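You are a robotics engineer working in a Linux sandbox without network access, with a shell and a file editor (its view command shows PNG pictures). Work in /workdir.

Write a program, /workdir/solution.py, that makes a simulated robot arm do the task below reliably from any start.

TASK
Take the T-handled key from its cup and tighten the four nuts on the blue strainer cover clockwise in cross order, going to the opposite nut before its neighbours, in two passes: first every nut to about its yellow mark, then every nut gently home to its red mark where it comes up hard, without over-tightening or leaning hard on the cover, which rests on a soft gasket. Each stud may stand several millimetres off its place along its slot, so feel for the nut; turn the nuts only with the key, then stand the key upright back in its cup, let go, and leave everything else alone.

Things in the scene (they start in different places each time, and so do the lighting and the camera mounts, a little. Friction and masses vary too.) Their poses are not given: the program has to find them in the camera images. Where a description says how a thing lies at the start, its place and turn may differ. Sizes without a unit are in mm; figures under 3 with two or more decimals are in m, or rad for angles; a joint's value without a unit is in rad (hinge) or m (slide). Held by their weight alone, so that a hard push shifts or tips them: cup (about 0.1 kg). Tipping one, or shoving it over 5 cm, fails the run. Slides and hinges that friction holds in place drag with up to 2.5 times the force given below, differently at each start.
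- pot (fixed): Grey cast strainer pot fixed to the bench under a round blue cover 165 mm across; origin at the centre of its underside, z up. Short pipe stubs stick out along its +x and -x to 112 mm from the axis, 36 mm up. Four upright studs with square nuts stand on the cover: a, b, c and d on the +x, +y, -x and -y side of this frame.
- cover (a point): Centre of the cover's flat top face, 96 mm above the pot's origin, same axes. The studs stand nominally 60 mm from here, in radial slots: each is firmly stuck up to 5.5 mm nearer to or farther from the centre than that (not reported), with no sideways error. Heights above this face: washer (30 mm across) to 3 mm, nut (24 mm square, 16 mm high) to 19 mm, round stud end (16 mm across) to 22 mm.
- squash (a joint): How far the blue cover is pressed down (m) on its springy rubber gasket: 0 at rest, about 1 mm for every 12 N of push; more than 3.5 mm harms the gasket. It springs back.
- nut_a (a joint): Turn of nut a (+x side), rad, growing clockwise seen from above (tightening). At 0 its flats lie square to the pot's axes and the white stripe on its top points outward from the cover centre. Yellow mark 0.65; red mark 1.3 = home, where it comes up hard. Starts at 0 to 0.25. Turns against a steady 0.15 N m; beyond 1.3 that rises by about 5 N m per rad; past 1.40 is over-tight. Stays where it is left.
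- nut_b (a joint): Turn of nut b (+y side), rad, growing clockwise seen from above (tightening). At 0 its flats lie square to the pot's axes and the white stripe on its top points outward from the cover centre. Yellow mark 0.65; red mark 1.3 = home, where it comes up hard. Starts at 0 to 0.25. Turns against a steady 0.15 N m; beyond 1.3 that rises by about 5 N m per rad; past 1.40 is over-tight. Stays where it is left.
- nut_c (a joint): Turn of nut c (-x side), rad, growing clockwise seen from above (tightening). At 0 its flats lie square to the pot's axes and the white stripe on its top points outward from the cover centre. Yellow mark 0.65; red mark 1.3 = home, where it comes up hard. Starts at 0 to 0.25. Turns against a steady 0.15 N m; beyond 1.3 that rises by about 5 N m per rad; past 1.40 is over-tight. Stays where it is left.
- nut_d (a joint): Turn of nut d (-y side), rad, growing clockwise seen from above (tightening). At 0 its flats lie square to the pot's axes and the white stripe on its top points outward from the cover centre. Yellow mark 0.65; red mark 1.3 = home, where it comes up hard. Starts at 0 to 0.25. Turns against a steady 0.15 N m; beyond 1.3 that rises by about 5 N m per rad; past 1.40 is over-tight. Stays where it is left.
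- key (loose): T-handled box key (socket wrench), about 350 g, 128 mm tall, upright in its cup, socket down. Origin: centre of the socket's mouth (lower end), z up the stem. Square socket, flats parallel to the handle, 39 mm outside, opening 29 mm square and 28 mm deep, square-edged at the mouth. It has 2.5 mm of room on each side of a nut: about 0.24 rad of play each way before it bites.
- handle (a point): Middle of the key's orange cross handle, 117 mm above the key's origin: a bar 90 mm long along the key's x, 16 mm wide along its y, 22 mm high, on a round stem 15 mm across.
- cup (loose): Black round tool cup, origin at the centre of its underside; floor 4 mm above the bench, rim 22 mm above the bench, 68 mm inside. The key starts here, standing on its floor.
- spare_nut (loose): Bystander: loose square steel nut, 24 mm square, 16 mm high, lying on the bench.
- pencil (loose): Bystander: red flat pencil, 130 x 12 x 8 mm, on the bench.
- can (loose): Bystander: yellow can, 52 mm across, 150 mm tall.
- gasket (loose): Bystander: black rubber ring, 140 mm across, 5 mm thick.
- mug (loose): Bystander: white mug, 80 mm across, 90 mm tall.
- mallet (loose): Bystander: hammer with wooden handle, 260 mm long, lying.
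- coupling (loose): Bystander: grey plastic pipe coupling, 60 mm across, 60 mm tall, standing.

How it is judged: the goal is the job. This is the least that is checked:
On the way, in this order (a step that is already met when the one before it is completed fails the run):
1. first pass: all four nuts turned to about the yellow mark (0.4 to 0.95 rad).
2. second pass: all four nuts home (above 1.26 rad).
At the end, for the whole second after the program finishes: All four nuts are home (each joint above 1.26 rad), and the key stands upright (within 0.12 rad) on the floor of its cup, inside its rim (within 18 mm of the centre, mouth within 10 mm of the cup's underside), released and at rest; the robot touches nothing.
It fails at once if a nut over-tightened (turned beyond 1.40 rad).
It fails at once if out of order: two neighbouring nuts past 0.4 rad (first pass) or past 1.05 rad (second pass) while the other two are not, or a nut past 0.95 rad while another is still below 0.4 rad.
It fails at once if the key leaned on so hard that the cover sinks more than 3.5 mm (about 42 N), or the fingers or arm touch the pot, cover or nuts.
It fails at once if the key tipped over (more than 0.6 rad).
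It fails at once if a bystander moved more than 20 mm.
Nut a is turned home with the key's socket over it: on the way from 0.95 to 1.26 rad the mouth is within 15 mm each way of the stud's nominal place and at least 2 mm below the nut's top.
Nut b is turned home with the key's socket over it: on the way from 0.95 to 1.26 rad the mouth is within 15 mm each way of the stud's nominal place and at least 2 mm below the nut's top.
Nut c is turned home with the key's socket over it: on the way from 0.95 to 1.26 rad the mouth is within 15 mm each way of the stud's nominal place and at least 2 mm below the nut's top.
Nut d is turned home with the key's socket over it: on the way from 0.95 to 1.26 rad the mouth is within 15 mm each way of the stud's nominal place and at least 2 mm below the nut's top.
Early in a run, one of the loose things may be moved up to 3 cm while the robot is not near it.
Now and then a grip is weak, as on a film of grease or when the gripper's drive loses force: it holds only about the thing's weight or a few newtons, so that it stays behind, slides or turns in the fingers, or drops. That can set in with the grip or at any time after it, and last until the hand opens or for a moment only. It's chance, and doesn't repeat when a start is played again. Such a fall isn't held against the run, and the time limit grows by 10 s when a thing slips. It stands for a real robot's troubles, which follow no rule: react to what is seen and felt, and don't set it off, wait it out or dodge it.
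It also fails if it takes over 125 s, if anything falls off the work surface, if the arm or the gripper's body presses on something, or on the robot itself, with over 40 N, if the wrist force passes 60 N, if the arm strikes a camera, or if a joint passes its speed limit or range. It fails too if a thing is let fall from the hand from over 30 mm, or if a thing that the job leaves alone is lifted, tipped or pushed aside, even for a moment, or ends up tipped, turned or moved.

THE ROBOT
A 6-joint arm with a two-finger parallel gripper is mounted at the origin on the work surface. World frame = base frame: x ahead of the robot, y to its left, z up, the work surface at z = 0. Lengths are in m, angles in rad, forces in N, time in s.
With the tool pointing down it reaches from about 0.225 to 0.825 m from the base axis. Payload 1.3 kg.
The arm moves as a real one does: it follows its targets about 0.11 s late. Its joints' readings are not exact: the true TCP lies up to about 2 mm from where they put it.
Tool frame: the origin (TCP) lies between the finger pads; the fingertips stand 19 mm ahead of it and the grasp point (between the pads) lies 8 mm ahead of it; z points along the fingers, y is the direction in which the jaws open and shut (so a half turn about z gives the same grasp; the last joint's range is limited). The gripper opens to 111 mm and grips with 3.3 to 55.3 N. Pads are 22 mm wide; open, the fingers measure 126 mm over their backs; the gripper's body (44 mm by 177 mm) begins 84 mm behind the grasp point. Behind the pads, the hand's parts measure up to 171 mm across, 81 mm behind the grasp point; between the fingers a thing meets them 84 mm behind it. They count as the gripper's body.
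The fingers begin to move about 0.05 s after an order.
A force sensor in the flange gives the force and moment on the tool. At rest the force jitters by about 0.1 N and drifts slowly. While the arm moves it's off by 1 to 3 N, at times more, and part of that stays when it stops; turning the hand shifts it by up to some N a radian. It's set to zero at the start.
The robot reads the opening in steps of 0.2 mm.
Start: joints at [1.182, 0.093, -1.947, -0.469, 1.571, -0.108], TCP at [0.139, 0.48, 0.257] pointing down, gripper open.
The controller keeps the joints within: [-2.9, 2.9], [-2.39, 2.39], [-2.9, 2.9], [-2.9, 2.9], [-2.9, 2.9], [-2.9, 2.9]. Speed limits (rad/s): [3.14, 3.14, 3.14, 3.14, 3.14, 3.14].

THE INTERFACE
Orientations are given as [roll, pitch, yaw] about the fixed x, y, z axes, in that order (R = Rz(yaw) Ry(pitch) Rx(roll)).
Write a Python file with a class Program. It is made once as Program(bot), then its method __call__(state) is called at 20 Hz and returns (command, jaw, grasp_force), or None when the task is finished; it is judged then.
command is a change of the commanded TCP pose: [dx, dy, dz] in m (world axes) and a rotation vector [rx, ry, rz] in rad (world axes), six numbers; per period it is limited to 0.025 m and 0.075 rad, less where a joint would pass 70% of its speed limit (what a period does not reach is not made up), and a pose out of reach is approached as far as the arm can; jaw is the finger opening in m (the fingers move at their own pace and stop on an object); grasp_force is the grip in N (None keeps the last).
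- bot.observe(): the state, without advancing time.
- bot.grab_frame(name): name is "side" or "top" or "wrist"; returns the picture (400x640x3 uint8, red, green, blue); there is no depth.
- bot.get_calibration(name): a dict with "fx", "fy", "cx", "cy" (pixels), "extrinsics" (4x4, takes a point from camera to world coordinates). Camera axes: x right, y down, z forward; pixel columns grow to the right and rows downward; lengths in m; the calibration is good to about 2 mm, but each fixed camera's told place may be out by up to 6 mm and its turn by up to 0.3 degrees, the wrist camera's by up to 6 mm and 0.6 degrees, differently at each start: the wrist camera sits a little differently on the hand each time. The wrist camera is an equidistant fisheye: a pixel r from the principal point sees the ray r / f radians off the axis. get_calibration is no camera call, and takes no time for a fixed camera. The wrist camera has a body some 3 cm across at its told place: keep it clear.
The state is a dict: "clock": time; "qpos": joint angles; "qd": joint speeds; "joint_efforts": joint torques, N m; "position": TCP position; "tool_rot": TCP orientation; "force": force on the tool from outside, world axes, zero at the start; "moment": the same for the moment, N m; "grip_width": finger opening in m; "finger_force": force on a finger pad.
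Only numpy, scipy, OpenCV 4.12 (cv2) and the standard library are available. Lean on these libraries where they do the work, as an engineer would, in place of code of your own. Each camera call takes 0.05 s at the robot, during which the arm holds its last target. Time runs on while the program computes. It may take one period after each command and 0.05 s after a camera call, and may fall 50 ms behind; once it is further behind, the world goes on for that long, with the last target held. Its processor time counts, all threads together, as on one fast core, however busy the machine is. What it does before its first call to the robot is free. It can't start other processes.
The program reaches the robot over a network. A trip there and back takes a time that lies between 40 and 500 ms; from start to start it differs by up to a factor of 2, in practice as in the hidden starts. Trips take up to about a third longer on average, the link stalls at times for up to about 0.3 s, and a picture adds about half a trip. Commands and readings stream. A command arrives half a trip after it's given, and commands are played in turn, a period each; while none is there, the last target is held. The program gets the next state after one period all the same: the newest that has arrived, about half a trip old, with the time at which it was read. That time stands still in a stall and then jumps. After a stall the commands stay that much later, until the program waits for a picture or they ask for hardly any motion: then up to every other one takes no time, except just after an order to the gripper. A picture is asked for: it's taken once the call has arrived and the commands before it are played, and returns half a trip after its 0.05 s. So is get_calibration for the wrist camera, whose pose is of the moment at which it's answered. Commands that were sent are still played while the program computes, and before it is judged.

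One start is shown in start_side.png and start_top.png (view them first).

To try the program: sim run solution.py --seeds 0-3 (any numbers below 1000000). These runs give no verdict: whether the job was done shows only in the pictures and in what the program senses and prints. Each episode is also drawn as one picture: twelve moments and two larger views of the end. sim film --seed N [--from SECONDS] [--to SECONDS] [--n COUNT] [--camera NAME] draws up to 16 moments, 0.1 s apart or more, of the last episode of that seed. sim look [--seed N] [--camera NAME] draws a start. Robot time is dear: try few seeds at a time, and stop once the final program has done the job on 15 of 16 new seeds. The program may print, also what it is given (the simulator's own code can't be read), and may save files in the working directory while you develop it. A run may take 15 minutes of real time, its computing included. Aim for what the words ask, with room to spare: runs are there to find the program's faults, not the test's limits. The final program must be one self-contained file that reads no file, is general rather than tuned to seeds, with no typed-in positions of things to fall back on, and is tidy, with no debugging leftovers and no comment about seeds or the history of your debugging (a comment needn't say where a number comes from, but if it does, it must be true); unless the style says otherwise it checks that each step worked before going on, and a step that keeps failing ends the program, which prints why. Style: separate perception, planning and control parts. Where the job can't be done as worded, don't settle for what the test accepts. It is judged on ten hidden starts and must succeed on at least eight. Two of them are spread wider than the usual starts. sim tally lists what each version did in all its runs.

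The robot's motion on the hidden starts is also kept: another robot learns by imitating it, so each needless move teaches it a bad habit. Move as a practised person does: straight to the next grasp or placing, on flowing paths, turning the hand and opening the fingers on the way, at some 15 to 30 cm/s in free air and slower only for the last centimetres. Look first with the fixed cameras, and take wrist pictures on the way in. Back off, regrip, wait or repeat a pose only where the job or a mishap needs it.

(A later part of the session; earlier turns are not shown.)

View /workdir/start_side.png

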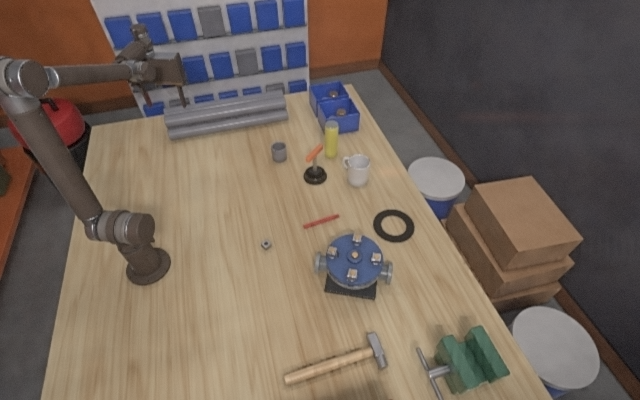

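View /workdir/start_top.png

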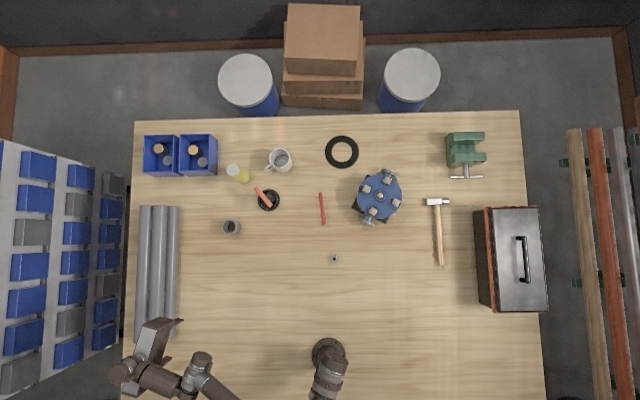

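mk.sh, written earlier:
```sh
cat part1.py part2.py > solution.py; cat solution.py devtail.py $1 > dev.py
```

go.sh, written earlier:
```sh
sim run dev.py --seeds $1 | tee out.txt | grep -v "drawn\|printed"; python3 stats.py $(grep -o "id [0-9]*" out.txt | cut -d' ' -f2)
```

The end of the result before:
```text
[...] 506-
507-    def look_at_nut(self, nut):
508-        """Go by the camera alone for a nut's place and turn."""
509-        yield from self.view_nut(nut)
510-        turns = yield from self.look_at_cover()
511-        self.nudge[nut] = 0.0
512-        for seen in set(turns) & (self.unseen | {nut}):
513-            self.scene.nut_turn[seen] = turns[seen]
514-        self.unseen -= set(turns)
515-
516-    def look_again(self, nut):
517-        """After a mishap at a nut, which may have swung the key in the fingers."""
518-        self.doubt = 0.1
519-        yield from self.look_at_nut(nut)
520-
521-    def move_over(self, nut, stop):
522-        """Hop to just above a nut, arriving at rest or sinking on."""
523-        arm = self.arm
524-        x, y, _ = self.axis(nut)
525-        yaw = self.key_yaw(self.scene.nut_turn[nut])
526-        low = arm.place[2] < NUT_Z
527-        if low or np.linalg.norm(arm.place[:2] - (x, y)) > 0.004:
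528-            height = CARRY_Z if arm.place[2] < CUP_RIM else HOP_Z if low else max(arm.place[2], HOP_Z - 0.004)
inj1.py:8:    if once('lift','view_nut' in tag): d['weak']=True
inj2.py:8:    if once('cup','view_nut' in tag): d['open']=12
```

```bash
cd /workdir && sed -i 's/search = 0.012 if first and rough else 0.004/search = (0.012 if first else 0.006) if rough else 0.004/' part1.py && sh mk.sh && sh go.sh 102 && sh go.sh 104-106
```

```text
seed 102: ran (58.75 s, 0.31 s of it while the program computed)
  peaks (forces smoothed over 0.04 s; joint_speed as a share of its limit): {'wrist_N': 7.62, 'joint_speed': 0.41}
    done: all four nuts came up hard, and the key stands in its cup
    id 43060 t 56.8667 0:0.15/0.12 1:0.25/0.12 2:0.24/0.12 3:-/0.12 0:0.15/0.15 1:0.26/0.25 2:0.26/0.24 3:0.24/0.12 0:0.63/0.62 1:0.62/0.62 2:0.62/0.62 | rest err 0.3/1 0.4/1 1.3/3 1.2/6 0.4/1 0.4/1
1 run
43060 T 56.9 pics 8 trip~0.22 cupshift [1.4 2.2] potshift [-0.3 -0.6]
    n 8 key angles 0.90 0.90 0.90 0.90 1.61 1.61 1.63 1.62 | run 0.22-0.37 over 0.29 track 1.6 entry-off 1.6 Flat 1.6 Fz 1.8
seed 104: ran (60.41 s, 0.37 s of it while the program computed)
  peaks (forces smoothed over 0.04 s; joint_speed as a share of its limit): {'wrist_N': 7.3, 'joint_speed': 0.4}
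    done: all four nuts came up hard, and the key stands in its cup
    id 45435 t 58.3333 0:0.23/0.12 1:0.06/0.12 2:0.13/0.12 3:0.10/0.12 0:0.61/0.62 1:0.61/0.62 2:0.60/0.61 | rest err 0.2/1 0.8/2 0.5/1 0.7/2 0.3/1
seed 105: ran (63.33 s, 0.38 s of it while the program computed)
  peaks (forces smoothed over 0.04 s; joint_speed as a share of its limit): {'wrist_N': 7.36, 'joint_speed': 0.4}
    done: all four nuts came up hard, and the key stands in its cup
    id 42593 t 61.25 0:0.08/0.12 1:0.10/0.12 2:0.11/0.12 3:-/0.12 0:0.09/0.08 1:0.11/0.10 2:0.11/0.11 3:0.13/0.12 0:0.62/0.61 1:0.62/0.62 2:0.61/0.62 | rest err 0.1/1 0.1/0 1.4/3 0.5/2 0.6/1 0.2/0
seed 106: ran (60.73 s, 0.38 s of it while the program computed)
  peaks (forces smoothed over 0.04 s; joint_speed as a share of its limit): {'wrist_N': 7.16, 'joint_speed': 0.41}
    done: all four nuts came up hard, and the key stands in its cup
    id 42853 t 58.65 0:0.06/0.12 1:0.08/0.12 2:0.02/0.12 3:0.19/0.12 0:0.62/0.63 1:0.60/0.61 3:0.59/0.61 | rest err 0.7/2 0.5/1 0.2/1 0.6/1 0.3/1
3 run
45435 T 58.3 pics 7 trip~0.29 cupshift [ 2.6 -5.4] potshift [-0.4 -0.4]
    n 8 key angles 0.90 0.90 0.90 0.89 1.63 1.63 1.63 1.63 | run 0.30-0.38 over 0.31 track 1.6 entry-off 1.2 Flat 2.6 Fz 1.5
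42593 T 61.2 pics 8 trip~0.30 cupshift [ 1.8 -2.9] potshift [-0.5  0.3]
    n 8 key angles 0.89 0.90 0.89 0.90 1.62 1.62 1.61 1.63 | run 0.13-0.33 over 0.29 track 1.2 entry-off 1.3 Flat 4.9 Fz 1.7
42853 T 58.6 pics 7 trip~0.30 cupshift [ 1.9 -5.4] potshift [-0.3 -0.2]
    n 8 key angles 0.89 0.91 0.89 0.89 1.63 1.62 1.63 1.63 | run 0.28-0.35 over 0.28 track 1.9 entry-off 1.6 Flat 4.1 Fz 2.0
```

```bash
cd /workdir && cat > t11.py <<'E'
import pickle,numpy as np,cv2,sys
from solution import *
ims=[]
for f in sys.argv[1:]:
    log,pics,cal,lens,told=pickle.load(open(f'data/r_{f}.pkl','rb')); p=pics[3]
    s=Scene(told,[0,0],0); s.x=p[4][0].copy(); s.held=True; s.begin(Picture(p[1],lens,True),hand_pose(p[2]),p[2]['grip_width'])
    r=sorted((s.pixels(n,np.array([0,0,NUT_Z]))[1],n) for n in range(4)); H=hand_pose(p[2])
    print(f,'far row %.0f near row %.0f handle row %.0f'%(r[0][0],r[3][0],s.pixels('key',np.array([.045,0,-.011]))[1]),'standoff %.1f'%(1e3*(s.stud(r[3][1])-apply(H,-.12*UP))@H[:3,0]),'camx',(s.eye('hand')*1e3).round(1))
    im=p[1].copy(); im[s.clear<.5]//=2; ims.append(cv2.resize(im[:220,220:420],None,fx=2,fy=2))
cv2.imwrite('m.png',np.hstack(ims[:4])[...,::-1])
E
python3 t11.py 43060 45435 42593 42853 44787 43575 44139 41987 43827 43053 44964 42072
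```

View /workdir/m.png

```text
43060 far row 33 near row 160 handle row 175 standoff 33.6 camx [ 76.3   6.9 151.8]
45435 far row 27 near row 155 handle row 186 standoff 44.4 camx [ 81.3   7.3 145. ]
42593 far row 31 near row 159 handle row 177 standoff 36.2 camx [ 77.9  12.8 145.8]
42853 far row 30 near row 155 handle row 181 standoff 40.9 camx [ 78.2   9.4 144.6]
44787 far row 23 near row 158 handle row 189 standoff 43.9 camx [ 82.    7.5 145.9]
43575 far row 36 near row 166 handle row 182 standoff 35.3 camx [ 80.9   9.2 144.9]
44139 far row 47 near row 170 handle row 183 standoff 31.0 camx [ 80.9  10.8 147.2]
41987 far row 33 near row 155 handle row 186 standoff 44.6 camx [ 81.    4.6 145.9]
43827 far row 43 near row 163 handle row 187 standoff 39.0 camx [ 81.7  10.6 145. ]
43053 far row 26 near row 149 handle row 186 standoff 51.9 camx [ 82.    7.2 148.4]
44964 far row 29 near row 153 handle row 184 standoff 46.8 camx [ 78.5   4.8 143.4]
42072 far row 32 near row 150 handle row 176 standoff 44.9 camx [ 75.2   8.4 142.9]
```

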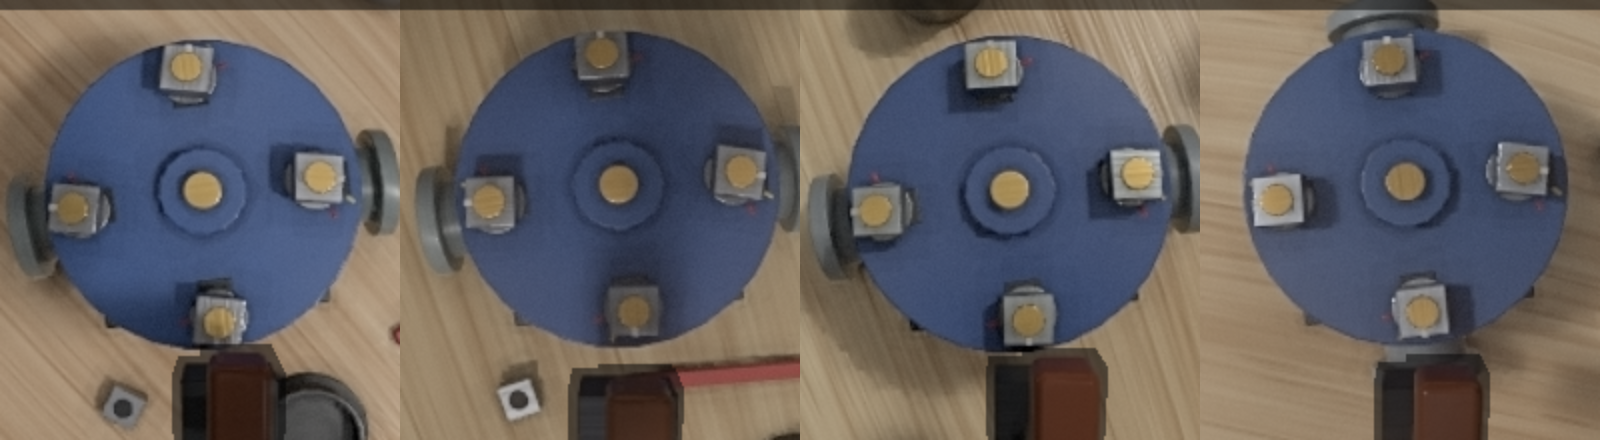

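```bash
cd /workdir && python3 - <<'E'
from ed import Ed
rep=Ed('part1.py')
rep('''        if self.is_clear(pixels.reshape(-1, 2)).mean() < 0.9:
            return None
        score = np.sqrt(self.picture.contrast(pixels, normals)).mean(1)
''','''        clear = self.is_clear(pixels.reshape(-1, 2)).reshape(len(turns), -1)
        if clear.mean(1).min() < 0.6:
            return None
        score = np.average(np.sqrt(self.picture.contrast(pixels, normals)), 1, clear)
''')
rep=Ed('part2.py')
rep("VIEW_BACK = 0.044 ","VIEW_BACK = 0.047 ")
rep("the nuts that no picture has shown whole","the nuts that no picture has shown yet")
E
sh mk.sh; cat > t12.py <<'E'
import pickle,numpy as np,cv2,sys,glob
from solution import *
for f in sorted(glob.glob('data/r_*')):
    log,pics,cal,lens,told=pickle.load(open(f,'rb')); o=[]
    for p in pics[3:6]:
        if not p[4][2] or 'cover' not in p[3] and 'r/take' not in p[3]: continue
        s=Scene(told,[0,0],0); s.x=p[4][0].copy(); s.held=True; s.begin(Picture(p[1],lens,True),hand_pose(p[2]),p[2]['grip_width']); s.nut_turn=np.where(p[4][1]<.4,.125,.62)
        o.append(' '.join('%5s'%('-' if r is None else '%.2f'%r) for r in map(s.read_turn,range(4))))
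    print(f,*o,sep=' | ')
E
python3 t12.py
```

```text
data/r_41897.pkl |  0.13  0.12  0.13  0.25
data/r_41987.pkl |  0.20  0.09  0.12  0.04 |  0.60  0.61     -  0.61
data/r_42072.pkl |  0.10  0.17  0.24  0.25 |  0.64  0.63     -  0.64
data/r_42593.pkl |  0.08  0.10  0.11  0.12 |  0.09  0.08  0.12  0.13 |  0.62  0.61  0.61     -
data/r_42853.pkl |  0.05  0.08  0.02  0.19 |  0.61  0.60     -  0.60
data/r_43053.pkl |  0.15  0.27  0.12  0.22 |  0.60  0.63  0.61     -
data/r_43060.pkl |  0.16  0.26  0.24  0.25 |  0.16  0.25  0.26  0.24 |  0.66  0.54  0.70     -
data/r_43575.pkl |  0.01  0.23  0.15  0.11 |  0.63  0.61  0.61     -
data/r_43827.pkl |  0.01  0.21  0.05  0.21 |  0.60  0.65  0.64     -
data/r_44139.pkl |  0.25  0.08  0.05  0.06 |  0.65  0.65     -  0.61
data/r_44787.pkl |  0.14  0.15  0.13  0.27 |  0.60  0.59  0.61     -
data/r_44964.pkl |  0.24  0.22 -0.00  0.21 |  0.63  0.62  0.61     -
data/r_45435.pkl |  0.23  0.06  0.13  0.10 |  0.62  0.61  0.60     -
data/r_45852.pkl |  0.26  0.24  0.19  0.03
```

```bash
cd /workdir && md5sum solution.py && sh go.sh 200-203
```

```text
2d52e1f0d6b26f8313881b42fa07047c  solution.py
seed 200: ran (61.03 s, 0.38 s of it while the program computed)
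  peaks (forces smoothed over 0.04 s; joint_speed as a share of its limit): {'wrist_N': 7.02, 'joint_speed': 0.39}
    done: all four nuts came up hard, and the key stands in its cup
    id 44846 t 59.0333 0:0.23/0.12 1:0.10/0.12 2:0.04/0.12 3:0.05/0.12 0:0.62/0.61 1:0.61/0.62 3:0.62/0.62 | rest err 0.1/1 0.2/1 0.4/1 0.5/1 0.3/1
seed 201: ran (63.67 s, 0.26 s of it while the program computed)
  peaks (forces smoothed over 0.04 s; joint_speed as a share of its limit): {'wrist_N': 4.93, 'joint_speed': 0.41}
    SLIP t=7.3 w=16.0 f=15.1 [ 0.646 -0.231  0.004 -0.61 ] with_key/inspect_cover/view_nut/glide
    refind [-0.2, 0.0, -3.4, 0.0, 0.0, 0.0] [-0.2, 0.0, -3.4, -2.2, -0.7, 1.0]
    done: all four nuts came up hard, and the key stands in its cup
    id 44110 t 61.825 0:-0.02/0.12 1:0.21/0.12 2:0.06/0.12 3:0.07/0.12 0:0.59/0.61 1:0.64/0.63 3:0.63/0.62 | rest err 1.0/1 0.4/1 0.6/1 0.5/1 2.3/5 0.3/1
seed 202: ran (60.69 s, 0.47 s of it while the program computed)
  peaks (forces smoothed over 0.04 s; joint_speed as a share of its limit): {'wrist_N': 4.4, 'joint_speed': 0.4}
    refind [-0.0, 0.0, -3.0, 0.0, 0.0, 0.0] [-0.2, 0.1, -6.0, -4.8, 5.7, 0.5]
    done: all four nuts came up hard, and the key stands in its cup
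    id 44005 t 58.6 0:0.10/0.12 1:0.13/0.12 2:0.14/0.12 3:0.07/0.12 0:0.62/0.62 1:0.63/0.61 2:0.63/0.62 | rest err 0.1/1 0.0/1 1.0/1 0.2/1 0.2/1
seed 203: ran (58.93 s, 0.28 s of it while the program computed)
  peaks (forces smoothed over 0.04 s; joint_speed as a share of its limit): {'wrist_N': 7.77, 'joint_speed': 0.41}
    done: all four nuts came up hard, and the key stands in its cup
    id 45995 t 57.025 0:0.22/0.12 1:0.07/0.12 2:0.24/0.12 3:0.13/0.12 0:0.58/0.61 1:0.61/0.62 2:0.63/0.62 | rest err 0.1/1 0.2/0 0.5/1 0.4/1 0.4/1
4 run
44846 T 59.0 pics 7 trip~0.26 cupshift [-3.1 -2. ] potshift [-0.2 -0. ]
    n 8 key angles 0.88 0.89 0.90 0.90 1.63 1.63 1.63 1.64 | run 0.29-0.35 over 0.32 track 1.5 entry-off 1.7 Flat 1.9 Fz 2.4
44110 T 61.8 pics 8 trip~0.20 cupshift [-1.2 -0.3] potshift [-0.6 -2.2]
    n 8 key angles 0.90 0.90 0.90 0.91 1.62 1.63 1.61 1.61 | run 0.21-0.38 over 0.25 track 0.6 entry-off 0.8 Flat 2.8 Fz 2.5
44005 T 58.6 pics 7 trip~0.30 cupshift [-1.2  0.5] potshift [-0.9  0.6]
    n 8 key angles 0.90 0.89 0.90 0.90 1.63 1.64 1.62 1.62 | run 0.20-0.37 over 0.25 track 0.9 entry-off 1.9 Flat 2.5 Fz 3.6
45995 T 57.0 pics 7 trip~0.24 cupshift [ 0.2 -1.1] potshift [-0.2 -0.1]
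    n 8 key angles 0.89 0.90 0.89 0.90 1.63 1.62 1.64 1.61 | run 0.16-0.40 over 0.29 track 0.9 entry-off 1.7 Flat 2.8 Fz 2.2
```

```bash
cd /workdir && grep drawn out.txt; cp $(grep "seed 201 drawn" out.txt | awk '{print $NF}') m2.png; python3 show.py 44005 5.5 9 4 | cut -c1-200; sh go.sh 204-207
```

View /workdir/m2.png

```text
seed 200 drawn, picture: /workdir/pics/film_33_200.png
seed 201 drawn, picture: /workdir/pics/film_33_201.png
seed 202 drawn, picture: /workdir/pics/film_33_202.png
seed 203 drawn, picture: /workdir/pics/film_33_203.png
5.52 th_key/fetch_key/glide cmd [ 455.8 -158.2  190.1] -1.325 meas [ 455.9 -158.   191. ] -1.310 F [-0.3  0.4  0. ] M -0.01 0.00 -0.011 w 70.1 0
5.72 th_key/fetch_key/glide cmd [ 454.2 -159.6  182.1] -1.432 meas [ 455.9 -158.   191. ] -1.310 F [-0.5  0.2 -0. ] M -0.01 0.01 0.004 w 70.1 0
5.90 th_key/fetch_key/glide cmd [ 453.  -160.7  168.4] -1.515 meas [ 456.2 -158.1  191. ] -1.317 F [-0.2  0.5  0. ] M -0.01 0.01 0.001 w 55.3 0
6.12 th_key/fetch_key/glide cmd [ 452.9 -160.9  148.7] -1.524 meas [ 458.7 -160.7  189.6] -1.395 F [-1.1  0.2  0.4] M -0.03 -0.02 0.018 w 45.0 0
6.32 th_key/fetch_key/glide cmd [ 452.9 -160.9  130.4] -1.524 meas [ 457.4 -162.2  177.6] -1.493 F [-0.   0.3 -0.6] M 0.00 -0.00 0.016 w 45.0 0
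6.52 th_key/fetch_key/glide cmd [ 452.9 -160.9  123.5] -1.524 meas [ 455.9 -162.   159. ] -1.522 F [-0.7  0.5 -0.1] M 0.01 0.00 0.010 w 45.0 0
6.72 y/fetch_key/hold_until cmd [ 452.9 -160.9  123. ] -1.524 meas [ 455.6 -162.   138.3] -1.524 F [-0.6 -0.4 -0.3] M -0.00 0.01 -0.001 w 45.0 0
6.91 y/fetch_key/hold_until cmd [ 452.9 -160.9  123. ] -1.524 meas [ 454.3 -161.4  126.4] -1.524 F [-0.7  0.2  0.6] M 0.00 0.00 0.009 w 45.0 0
7.11 y/fetch_key/hold_until cmd [ 452.9 -160.9  123. ] -1.524 meas [ 453.5 -161.1  123.7] -1.524 F [-0.6  0.   0.1] M 0.00 -0.00 0.026 w 44.4 0
7.32 y/fetch_key/hold_until cmd [ 452.9 -160.9  123. ] -1.524 meas [ 453.1 -161.   123.3] -1.524 F [-0.5  0.1  0.2] M 0.02 0.04 0.004 w 16.2 0
7.51 t_cover/view_nut/glide cmd [ 452.9 -160.9    7.2] -0.156 meas [ 453.2 -161.     3.3] -0.156 F [-0.3  0.2  0.3] M -0.01 -0.01 0.019 w 15.8 55
7.71 t_cover/view_nut/glide cmd [ 452.9 -160.9   22.6] -0.156 meas [ 453.2 -161.     3.3] -0.156 F [-0.1  0.1  0.5] M -0.00 -0.04 0.025 w 15.8 55
7.90 t_cover/view_nut/glide cmd [ 452.9 -160.9   42.9] -0.156 meas [ 453.2 -161.     3.3] -0.156 F [-0.4  0.   0.3] M -0.02 -0.03 0.007 w 15.8 55
8.12 t_cover/view_nut/glide cmd [ 452.9 -160.9   69.3] -0.156 meas [ 450.3 -159.9   11.4] -0.156 F [ 0.   0.5 -3.6] M 0.01 0.00 0.011 w 15.8 55
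8.32 t_cover/view_nut/glide cmd [ 453.5 -159.8   98.3] -0.154 meas [ 449.6 -159.5   30.3] -0.156 F [-0.9  0.3 -4.1] M 0.01 0.02 0.006 w 15.8 55
8.50 t_cover/view_nut/glide cmd [ 457.9 -152.   120.4] -0.142 meas [ 448.6 -159.1   51.2] -0.156 F [ 0.2 -0.6 -4.2] M -0.01 -0.00 0.002 w 15.8 55
8.72 t_cover/view_nut/glide cmd [ 468.  -134.4  136.5] -0.115 meas [ 448.8 -159.1   82.2] -0.156 F [-0.6 -0.  -3.8] M -0.01 -0.03 0.014 w 15.8 55
8.92 t_cover/view_nut/glide cmd [ 486.1 -102.8  146.9] -0.066 meas [ 450.8 -156.8  106.9] -0.144 F [-0.4 -0.3 -3.5] M -0.04 0.01 0.014 w 15.8 55
seed 204: ran (59.37 s, 0.29 s of it while the program computed)
  peaks (forces smoothed over 0.04 s; joint_speed as a share of its limit): {'wrist_N': 7.58, 'joint_speed': 0.39}
    done: all four nuts came up hard, and the key stands in its cup
    id 42729 t 57.475 0:0.05/0.12 1:0.06/0.12 2:0.05/0.12 3:0.14/0.12 0:0.62/0.62 1:0.64/0.62 3:0.61/0.62 | rest err 0.1/1 0.4/1 1.5/3 0.3/1 0.3/0
seed 205: ran (59.0 s, 0.28 s of it while the program computed)
  peaks (forces smoothed over 0.04 s; joint_speed as a share of its limit): {'wrist_N': 6.69, 'joint_speed': 0.4}
    done: all four nuts came up hard, and the key stands in its cup
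    id 45095 t 57.05 0:0.23/0.12 1:0.25/0.12 2:0.24/0.12 3:0.12/0.12 0:0.63/0.62 1:0.62/0.62 2:0.62/0.62 | rest err 0.3/1 0.4/1 0.2/1 0.9/2 0.4/1
seed 206: ran (60.65 s, 0.33 s of it while the program computed)
  peaks (forces smoothed over 0.04 s; joint_speed as a share of its limit): {'wrist_N': 6.98, 'joint_speed': 0.39}
    done: all four nuts came up hard, and the key stands in its cup
    id 43478 t 58.5833 0:0.03/0.12 1:0.21/0.12 2:0.17/0.12 3:0.22/0.12 0:0.61/0.62 1:0.63/0.62 2:0.63/0.62 | rest err 0.1/1 0.7/1 0.3/1 0.8/2 0.3/1
seed 207: ran (57.65 s, 0.3 s of it while the program computed)
  peaks (forces smoothed over 0.04 s; joint_speed as a share of its limit): {'wrist_N': 6.68, 'joint_speed': 0.41}
    done: all four nuts came up hard, and the key stands in its cup
    id 45454 t 55.7583 0:0.15/0.12 1:0.03/0.12 2:0.10/0.12 3:0.01/0.12 0:0.61/0.62 1:0.64/0.63 3:0.63/0.62 | rest err 0.2/1 0.1/1 0.7/1 1.4/3 0.3/1
4 run
42729 T 57.5 pics 7 trip~0.22 cupshift [-1.9 -0.7] potshift [0. 0.]
    n 8 key angles 0.89 0.90 0.90 0.90 1.62 1.62 1.62 1.61 | run 0.21-0.34 over 0.27 track 1.0 entry-off 1.6 Flat 2.0 Fz 2.2
45095 T 57.0 pics 7 trip~0.24 cupshift [-2.3 -3. ] potshift [-0.2 -0.6]
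    n 8 key angles 0.90 0.90 0.90 0.90 1.63 1.63 1.61 1.61 | run 0.19-0.36 over 0.30 track 0.9 entry-off 2.0 Flat 2.6 Fz 2.6
43478 T 58.6 pics 7 trip~0.30 cupshift [-1.6 -2.4] potshift [-0.2 -1. ]
    n 8 key angles 0.89 0.91 0.90 0.90 1.62 1.61 1.63 1.61 | run 0.18-0.36 over 0.31 track 1.1 entry-off 1.9 Flat 1.6 Fz 2.0
45454 T 55.8 pics 7 trip~0.19 cupshift [-1.3 -2.2] potshift [0.1 0.6]
    n 8 key angles 0.89 0.90 0.90 0.91 1.64 1.64 1.61 1.62 | run 0.21-0.40 over 0.27 track 0.8 entry-off 1.3 Flat 2.7 Fz 2.9
```

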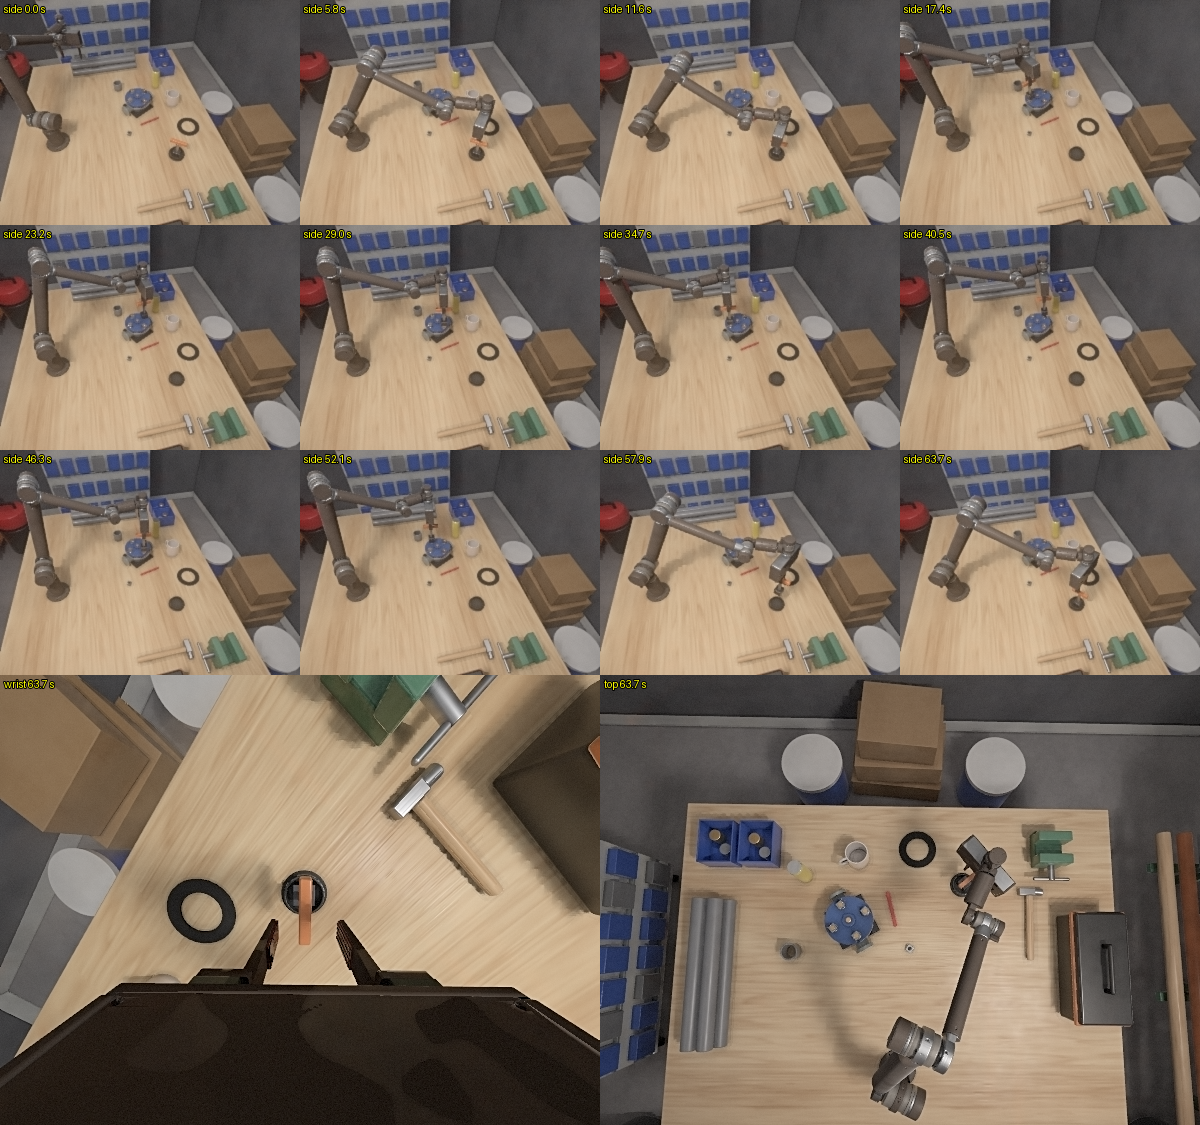

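```bash
cd /workdir && cat t4.py | head -20; cat > t13.py <<'E'
import pickle,glob
from solution import *
cal=pickle.load(open('data/p0_1.pkl','rb'))['top'][1]; c=cal['extrinsics']; R=[]
for f in sorted(glob.glob('pics/look_*.png')):
    im=cv2.imread(f)
    if im.shape[:2]!=(400,640): continue
    P=Picture(im[...,::-1],cal,False)
    cov=find_cover(P,c,REACH_MIDDLE,REACH_HALF); h=find_key_in_cup(P,c,REACH_MIDDLE,REACH_HALF)
    if not(cov and h): continue
    rgb,pts=P.plan_view(c,[.52,0,.11],.45,.003)
    y=(rgb[...,1]-rgb[...,2])/(rgb[...,1]+rgb[...,2]+20)-2*abs(redness(rgb))
    (can,s),=best_discs(y,pts,.003,.02,.01,.01)
    a,b=cov[0][:2],h[0][:2]; t=np.clip((can[:2]-a)@(b-a)/((b-a)@(b-a)),0,1)
    R.append((np.linalg.norm(can[:2]-a-t*(b-a)),t,s,*can[:2],*a,*b))
R=np.array(sorted(R)); np.set_printoptions(precision=3,suppress=True); print(len(R)); print(R[:8]); print(R.min(0),R.max(0))
E
python3 t13.py
```

```bash
cd /workdir && sh go.sh 208-211
```

```text
import pickle,glob,time
from solution import *
import solution
np.set_printoptions(precision=1,suppress=True,linewidth=200)
for i in (0,1):
    d=pickle.load(open(f'data/p0_{i}.pkl','rb')); H=hand_pose(d['s']); sc=Scene(np.linalg.inv(H)@d['wrist'][1]['extrinsics'],[0,0],0); sc.leave_key([.5,0,.12],0)
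    sc.begin(Picture(*d['wrist'],True),H,d['s']['grip_width']); sc.calibrate_on_hand(); print(sc.x[:6]*1e3)
    for n in ('top','side'):
        P=Picture(*d[n],False); c=d[n][1]['extrinsics']; print(n,find_cover(P,c,REACH_MIDDLE,REACH_HALF)[0]*1e3,find_key_in_cup(P,c,REACH_MIDDLE,REACH_HALF)[0]*1e3)
cal=d['top'][1]; out=[]
fh=solution.find_handle; L=[]
def f(*a): r=fh(*a); L.append(r[0]); return r
solution.find_handle=f
bd=solution.best_discs
def g(*a,**k): r=bd(*a,**k); L.extend(x[1] for x in r[:2]); return r
solution.best_discs=g
for i in list(range(1,7))+list(range(9,33))+list(range(33,63)):
    im=cv2.imread(f'pics/look_{i}.png'); P=Picture(im[...,::-1],cal,False); c=cal['extrinsics']; t=time.process_time(); L.clear()
    cv=find_cover(P,c,REACH_MIDDLE,REACH_HALF); k=find_key_in_cup(P,c,REACH_MIDDLE,REACH_HALF)
    print(i,'%.2f'%(time.process_time()-t),' '.join('%.2f'%v for v in L),cv is not None,k is not None, '%.0f'%(1e3*np.linalg.norm(cv[0][:2]-k[0][:2])))
60
[[ 0.     0.     0.126  0.514 -0.132  0.514 -0.132  0.677  0.225]
 [ 0.     0.     0.141  0.538 -0.138  0.538 -0.138  0.587  0.109]
 [ 0.001  0.001  0.129  0.493 -0.126  0.492 -0.126  0.607  0.139]
 [ 0.001  0.     0.075  0.58   0.237  0.58   0.236  0.487 -0.01 ]
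 [ 0.001  0.     0.102  0.565  0.264  0.564  0.264  0.47  -0.238]
 [ 0.001  0.     0.131  0.634 -0.147  0.634 -0.146  0.676  0.119]
 [ 0.001  0.     0.075  0.475  0.051  0.476  0.05   0.506 -0.32 ]
 [ 0.001  0.     0.105  0.523  0.135  0.522  0.134  0.533 -0.337]]
[ 0.     0.     0.059  0.415 -0.309  0.414 -0.306  0.406 -0.337] [0.458 1.    0.229 0.838 0.411 0.668 0.27  0.677 0.289]
```

```text
seed 208: ran (61.62 s, 0.34 s of it while the program computed)
  peaks (forces smoothed over 0.04 s; joint_speed as a share of its limit): {'wrist_N': 6.85, 'joint_speed': 0.4}
    done: all four nuts came up hard, and the key stands in its cup
    id 45807 t 59.525 0:0.05/0.12 1:0.24/0.12 2:0.20/0.12 3:0.22/0.12 0:0.64/0.62 1:0.64/0.64 3:0.61/0.62 | rest err 0.4/0 2.1/6 0.5/1 1.2/2 0.3/0
seed 209: ran (57.08 s, 0.33 s of it while the program computed)
  peaks (forces smoothed over 0.04 s; joint_speed as a share of its limit): {'wrist_N': 6.51, 'joint_speed': 0.38}
    refind [-2.1, -0.1, -3.1, -0.9, -4.5, 0.0] [-2.1, -0.0, -3.9, 1.6, -5.0, 0.4]
    done: all four nuts came up hard, and the key stands in its cup
    id 42195 t 55.2083 0:0.09/0.12 1:0.26/0.12 2:0.10/0.12 3:0.21/0.12 0:0.61/0.61 1:0.64/0.62 2:0.64/0.62 | rest err 0.3/1 0.2/1 1.5/2 0.6/1 0.4/1
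seed 210: ran (56.65 s, 0.33 s of it while the program computed)
  peaks (forces smoothed over 0.04 s; joint_speed as a share of its limit): {'wrist_N': 6.49, 'joint_speed': 0.41}
    done: all four nuts came up hard, and the key stands in its cup
    id 45802 t 54.8083 0:0.24/0.12 1:0.17/0.12 2:0.04/0.12 3:0.21/0.12 0:0.60/0.61 1:0.62/0.61 3:0.62/0.62 | rest err 0.1/1 1.5/3 0.4/1 1.4/3 0.4/1
seed 211: ran (59.28 s, 0.22 s of it while the program computed)
  peaks (forces smoothed over 0.04 s; joint_speed as a share of its limit): {'wrist_N': 8.15, 'joint_speed': 0.4}
    done: all four nuts came up hard, and the key stands in its cup
    id 44087 t 57.375 0:0.17/0.12 1:0.11/0.12 2:0.06/0.12 3:0.21/0.12 0:0.62/0.61 1:0.64/0.62 3:0.61/0.62 | rest err 0.2/2 0.5/2 0.6/1 0.2/1 0.4/1
4 run
45807 T 59.5 pics 7 trip~0.34 cupshift [-4.6 -3.3] potshift [-0.1 -0.4]
    n 8 key angles 0.90 0.90 0.90 0.92 1.62 1.62 1.63 1.63 | run 0.22-0.38 over 0.29 track 0.3 entry-off 1.5 Flat 2.4 Fz 4.1
42195 T 55.2 pics 7 trip~0.21 cupshift [ 2.7 -3.5] potshift [-0.4  0.2]
    n 8 key angles 0.90 0.90 0.89 0.90 1.62 1.61 1.63 1.61 | run 0.13-0.34 over 0.26 track 1.1 entry-off 1.0 Flat 5.1 Fz 2.8
45802 T 54.8 pics 7 trip~0.19 cupshift [-3.2 -1.5] potshift [-0.3 -0.3]
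    n 8 key angles 0.89 0.89 0.90 0.89 1.63 1.63 1.62 1.61 | run 0.20-0.37 over 0.28 track 0.7 entry-off 1.5 Flat 2.9 Fz 1.9
44087 T 57.4 pics 7 trip~0.23 cupshift [-1.3 -3.5] potshift [-0.2  0.1]
    n 8 key angles 0.89 0.89 0.90 0.90 1.63 1.61 1.63 1.62 | run 0.22-0.37 over 0.29 track 1.1 entry-off 1.0 Flat 2.1 Fz 2.0
```

```bash
cd /workdir && python3 - <<'E'
import cv2,glob,numpy as np
I=[cv2.imread(f) for f in sorted(glob.glob('pics/look_*.png'))]; I=[i for i in I if i.shape[:2]==(400,640)][:60]
I=[cv2.resize(i[105:290,170:470],(250,154),interpolation=cv2.INTER_AREA) for i in I]
cv2.imwrite('m.png',np.vstack([np.hstack(I[k:k+8]) for k in range(0,56,8)]))
E
```

View /workdir/m.png

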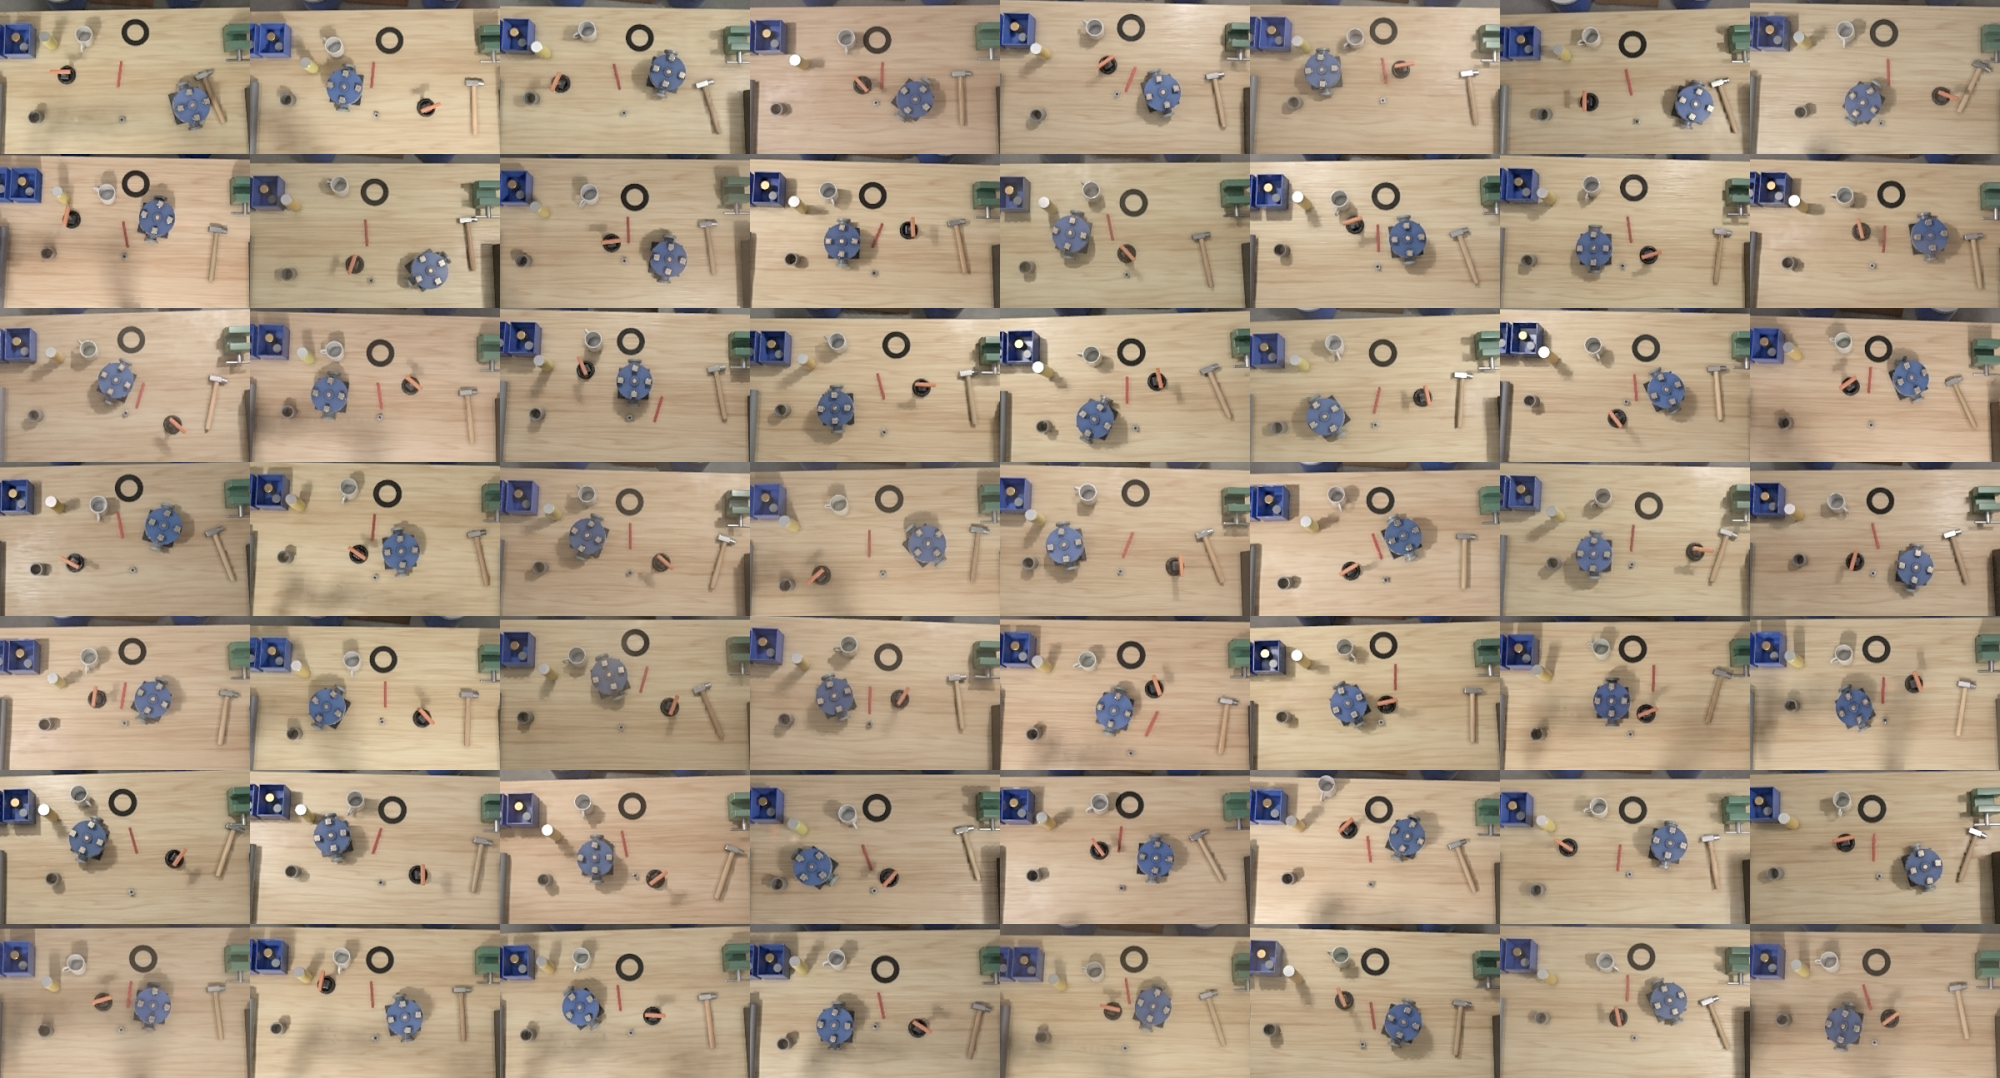

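```bash
cd /workdir && md5sum solution.py && sim run solution.py --seeds 212-215 | tee out2.txt; python3 - <<'E'
import cv2,re,numpy as np
F=re.findall(r'/workdir/pics/\S+png',open('/workdir/out2.txt').read())
cv2.imwrite('/workdir/m.png',np.vstack([np.hstack([cv2.imread(f)[675:] for f in F[i:i+2]]) for i in (0,2)]))
E
sim tally
```

View /workdir/m.png

```text
2d52e1f0d6b26f8313881b42fa07047c  solution.py
seed 212: ran (83.27 s, 0.36 s of it while the program computed)
  peaks (forces smoothed over 0.04 s; joint_speed as a share of its limit): {'wrist_N': 10.97, 'joint_speed': 0.4}
  printed:
    done: all four nuts came up hard, and the key stands in its cup
seed 213: ran (58.71 s, 0.21 s of it while the program computed)
  peaks (forces smoothed over 0.04 s; joint_speed as a share of its limit): {'wrist_N': 6.98, 'joint_speed': 0.41}
  printed:
    done: all four nuts came up hard, and the key stands in its cup
seed 214: ran (56.7 s, 0.17 s of it while the program computed)
  peaks (forces smoothed over 0.04 s; joint_speed as a share of its limit): {'wrist_N': 8.98, 'joint_speed': 0.39}
  printed:
    done: all four nuts came up hard, and the key stands in its cup
seed 215: ran (60.51 s, 0.14 s of it while the program computed)
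  peaks (forces smoothed over 0.04 s; joint_speed as a share of its limit): {'wrist_N': 7.32, 'joint_speed': 0.39}
  printed:
    done: all four nuts came up hard, and the key stands in its cup
seed 212 drawn, picture: /workdir/pics/film_45_212.png
seed 213 drawn, picture: /workdir/pics/film_45_213.png
seed 214 drawn, picture: /workdir/pics/film_45_214.png
seed 215 drawn, picture: /workdir/pics/film_45_215.png
4 run
versions 1-3: 6 runs
version 4, dev.py: 1 runs, on seeds 2; peak wrist force 7 N, highest fall 0 mm, largest shift of a thing to be left alone 0 mm
version 5, dev.py: 2 runs, on seeds 2-3; peak wrist force 10 N, highest fall 0 mm, largest shift of a thing to be left alone 0 mm
version 6, dev.py: 3 runs, on seeds 3-5; peak wrist force 8 N, highest fall 0 mm, largest shift of a thing to be left alone 0 mm
version 7, dev.py: 1 runs, on seeds 6; peak wrist force 1 N, highest fall 0 mm, largest shift of a thing to be left alone 0 mm
version 8, dev.py: 1 runs, on seeds 6; peak wrist force 11 N, highest fall 0 mm, largest shift of a thing to be left alone 0 mm
version 9, dev.py: 5 runs, on seeds 0-1,41,44-45; peak wrist force 8 N, highest fall 0 mm, largest shift of a thing to be left alone 0 mm
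version 10, dev.py: 1 runs, on seeds 7; peak wrist force 16 N, highest fall 1 mm, largest shift of a thing to be left alone 0 mm
version 11, dev.py: 1 runs, on seeds 7; peak wrist force 14 N, highest fall 0 mm, largest shift of a thing to be left alone 0 mm
version 12, dev.py: 4 runs, on seeds 100-103; peak wrist force 8 N, highest fall 0 mm, largest shift of a thing to be left alone 0 mm
version 13, dev.py: 4 runs, on seeds 102,104-106; peak wrist force 8 N, highest fall 0 mm, largest shift of a thing to be left alone 0 mm
version 14, dev.py: 12 runs, on seeds 200-211; peak wrist force 8 N, highest fall 0 mm, largest shift of a thing to be left alone 0 mm
version 15, solution.py as it stands: 4 runs, on seeds 212-215; peak wrist force 11 N, highest fall 0 mm, largest shift of a thing to be left alone 0 mm
```

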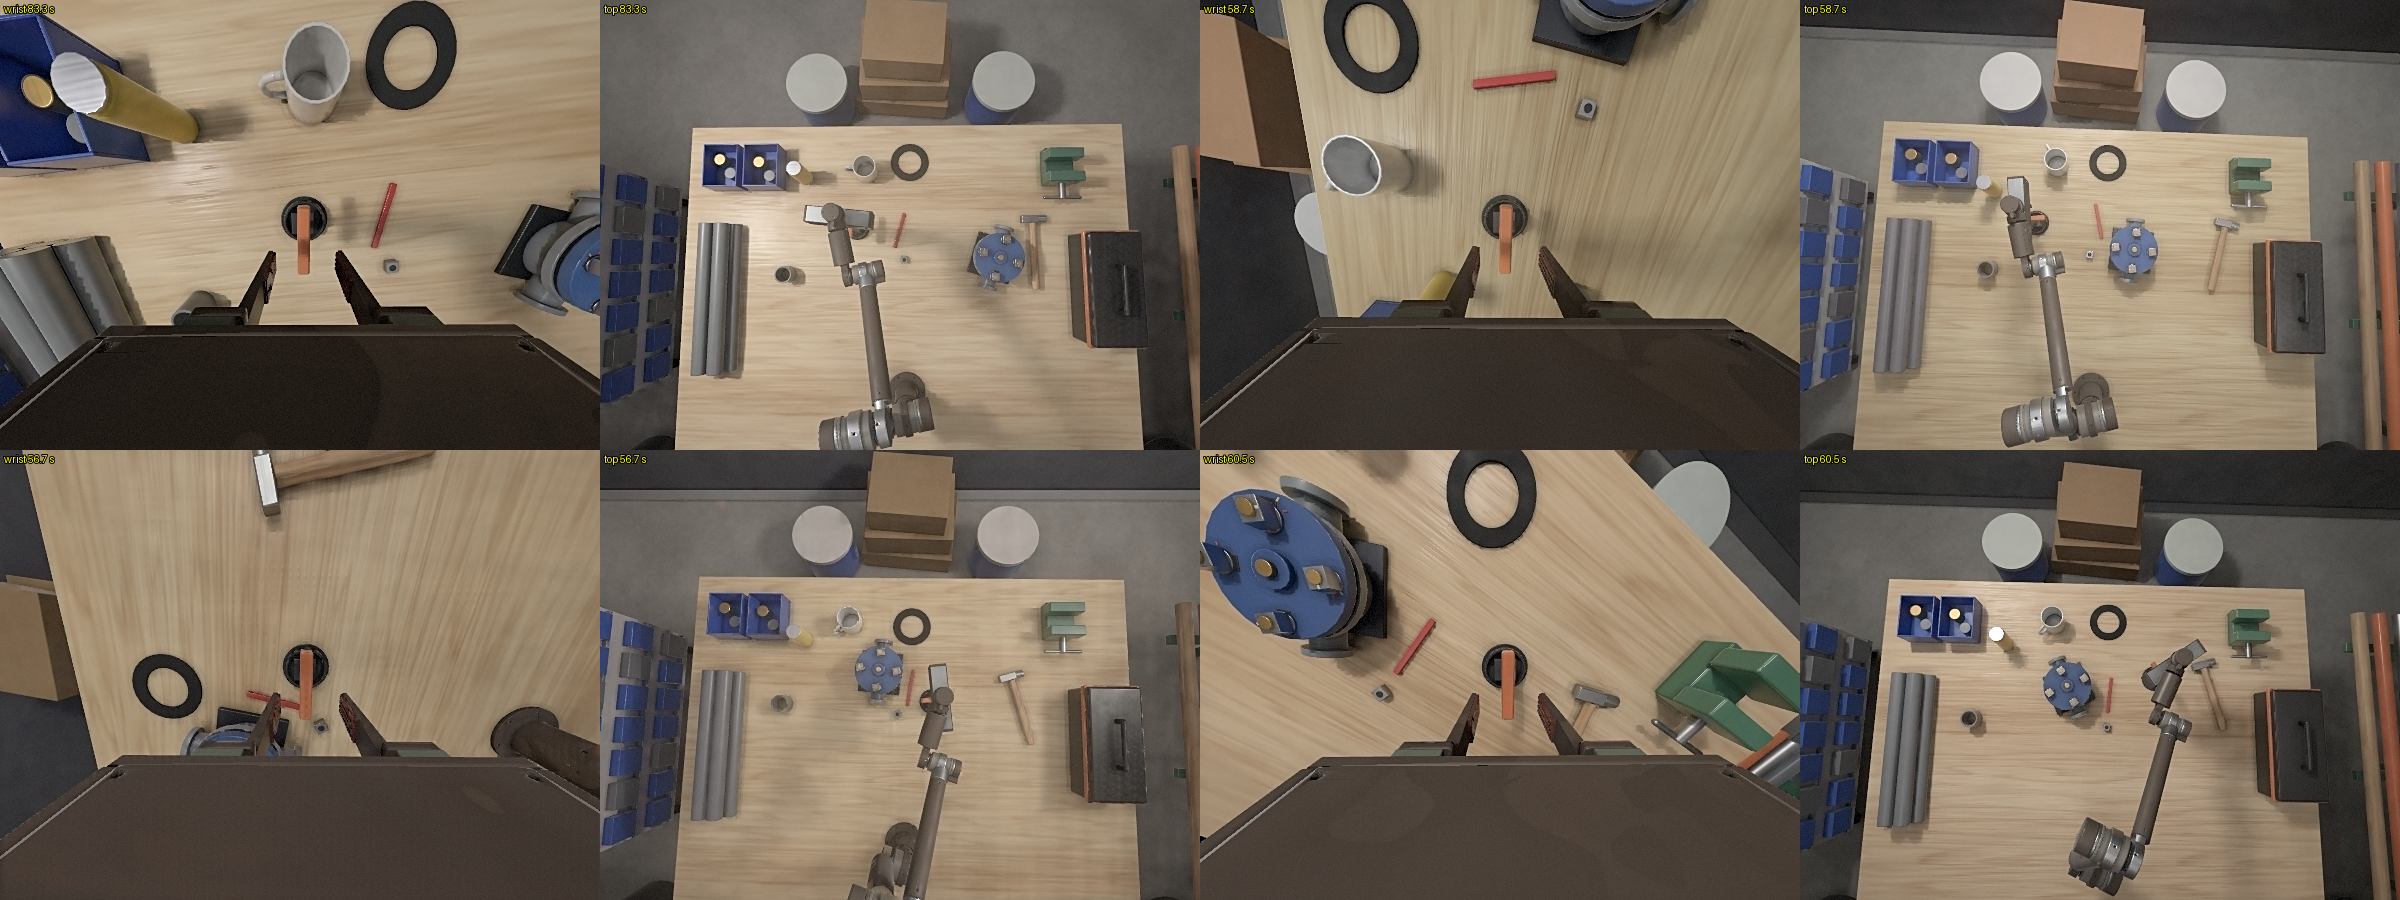

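```bash
cd /workdir && sim film --seed 212 --from 8 --to 76 --n 16 --camera wrist | tee o3.txt; cp $(grep -o "/workdir/pics/\S*png" o3.txt) m.png
```

View /workdir/m.png

```text
picture: /workdir/pics/part_0_212.png
```

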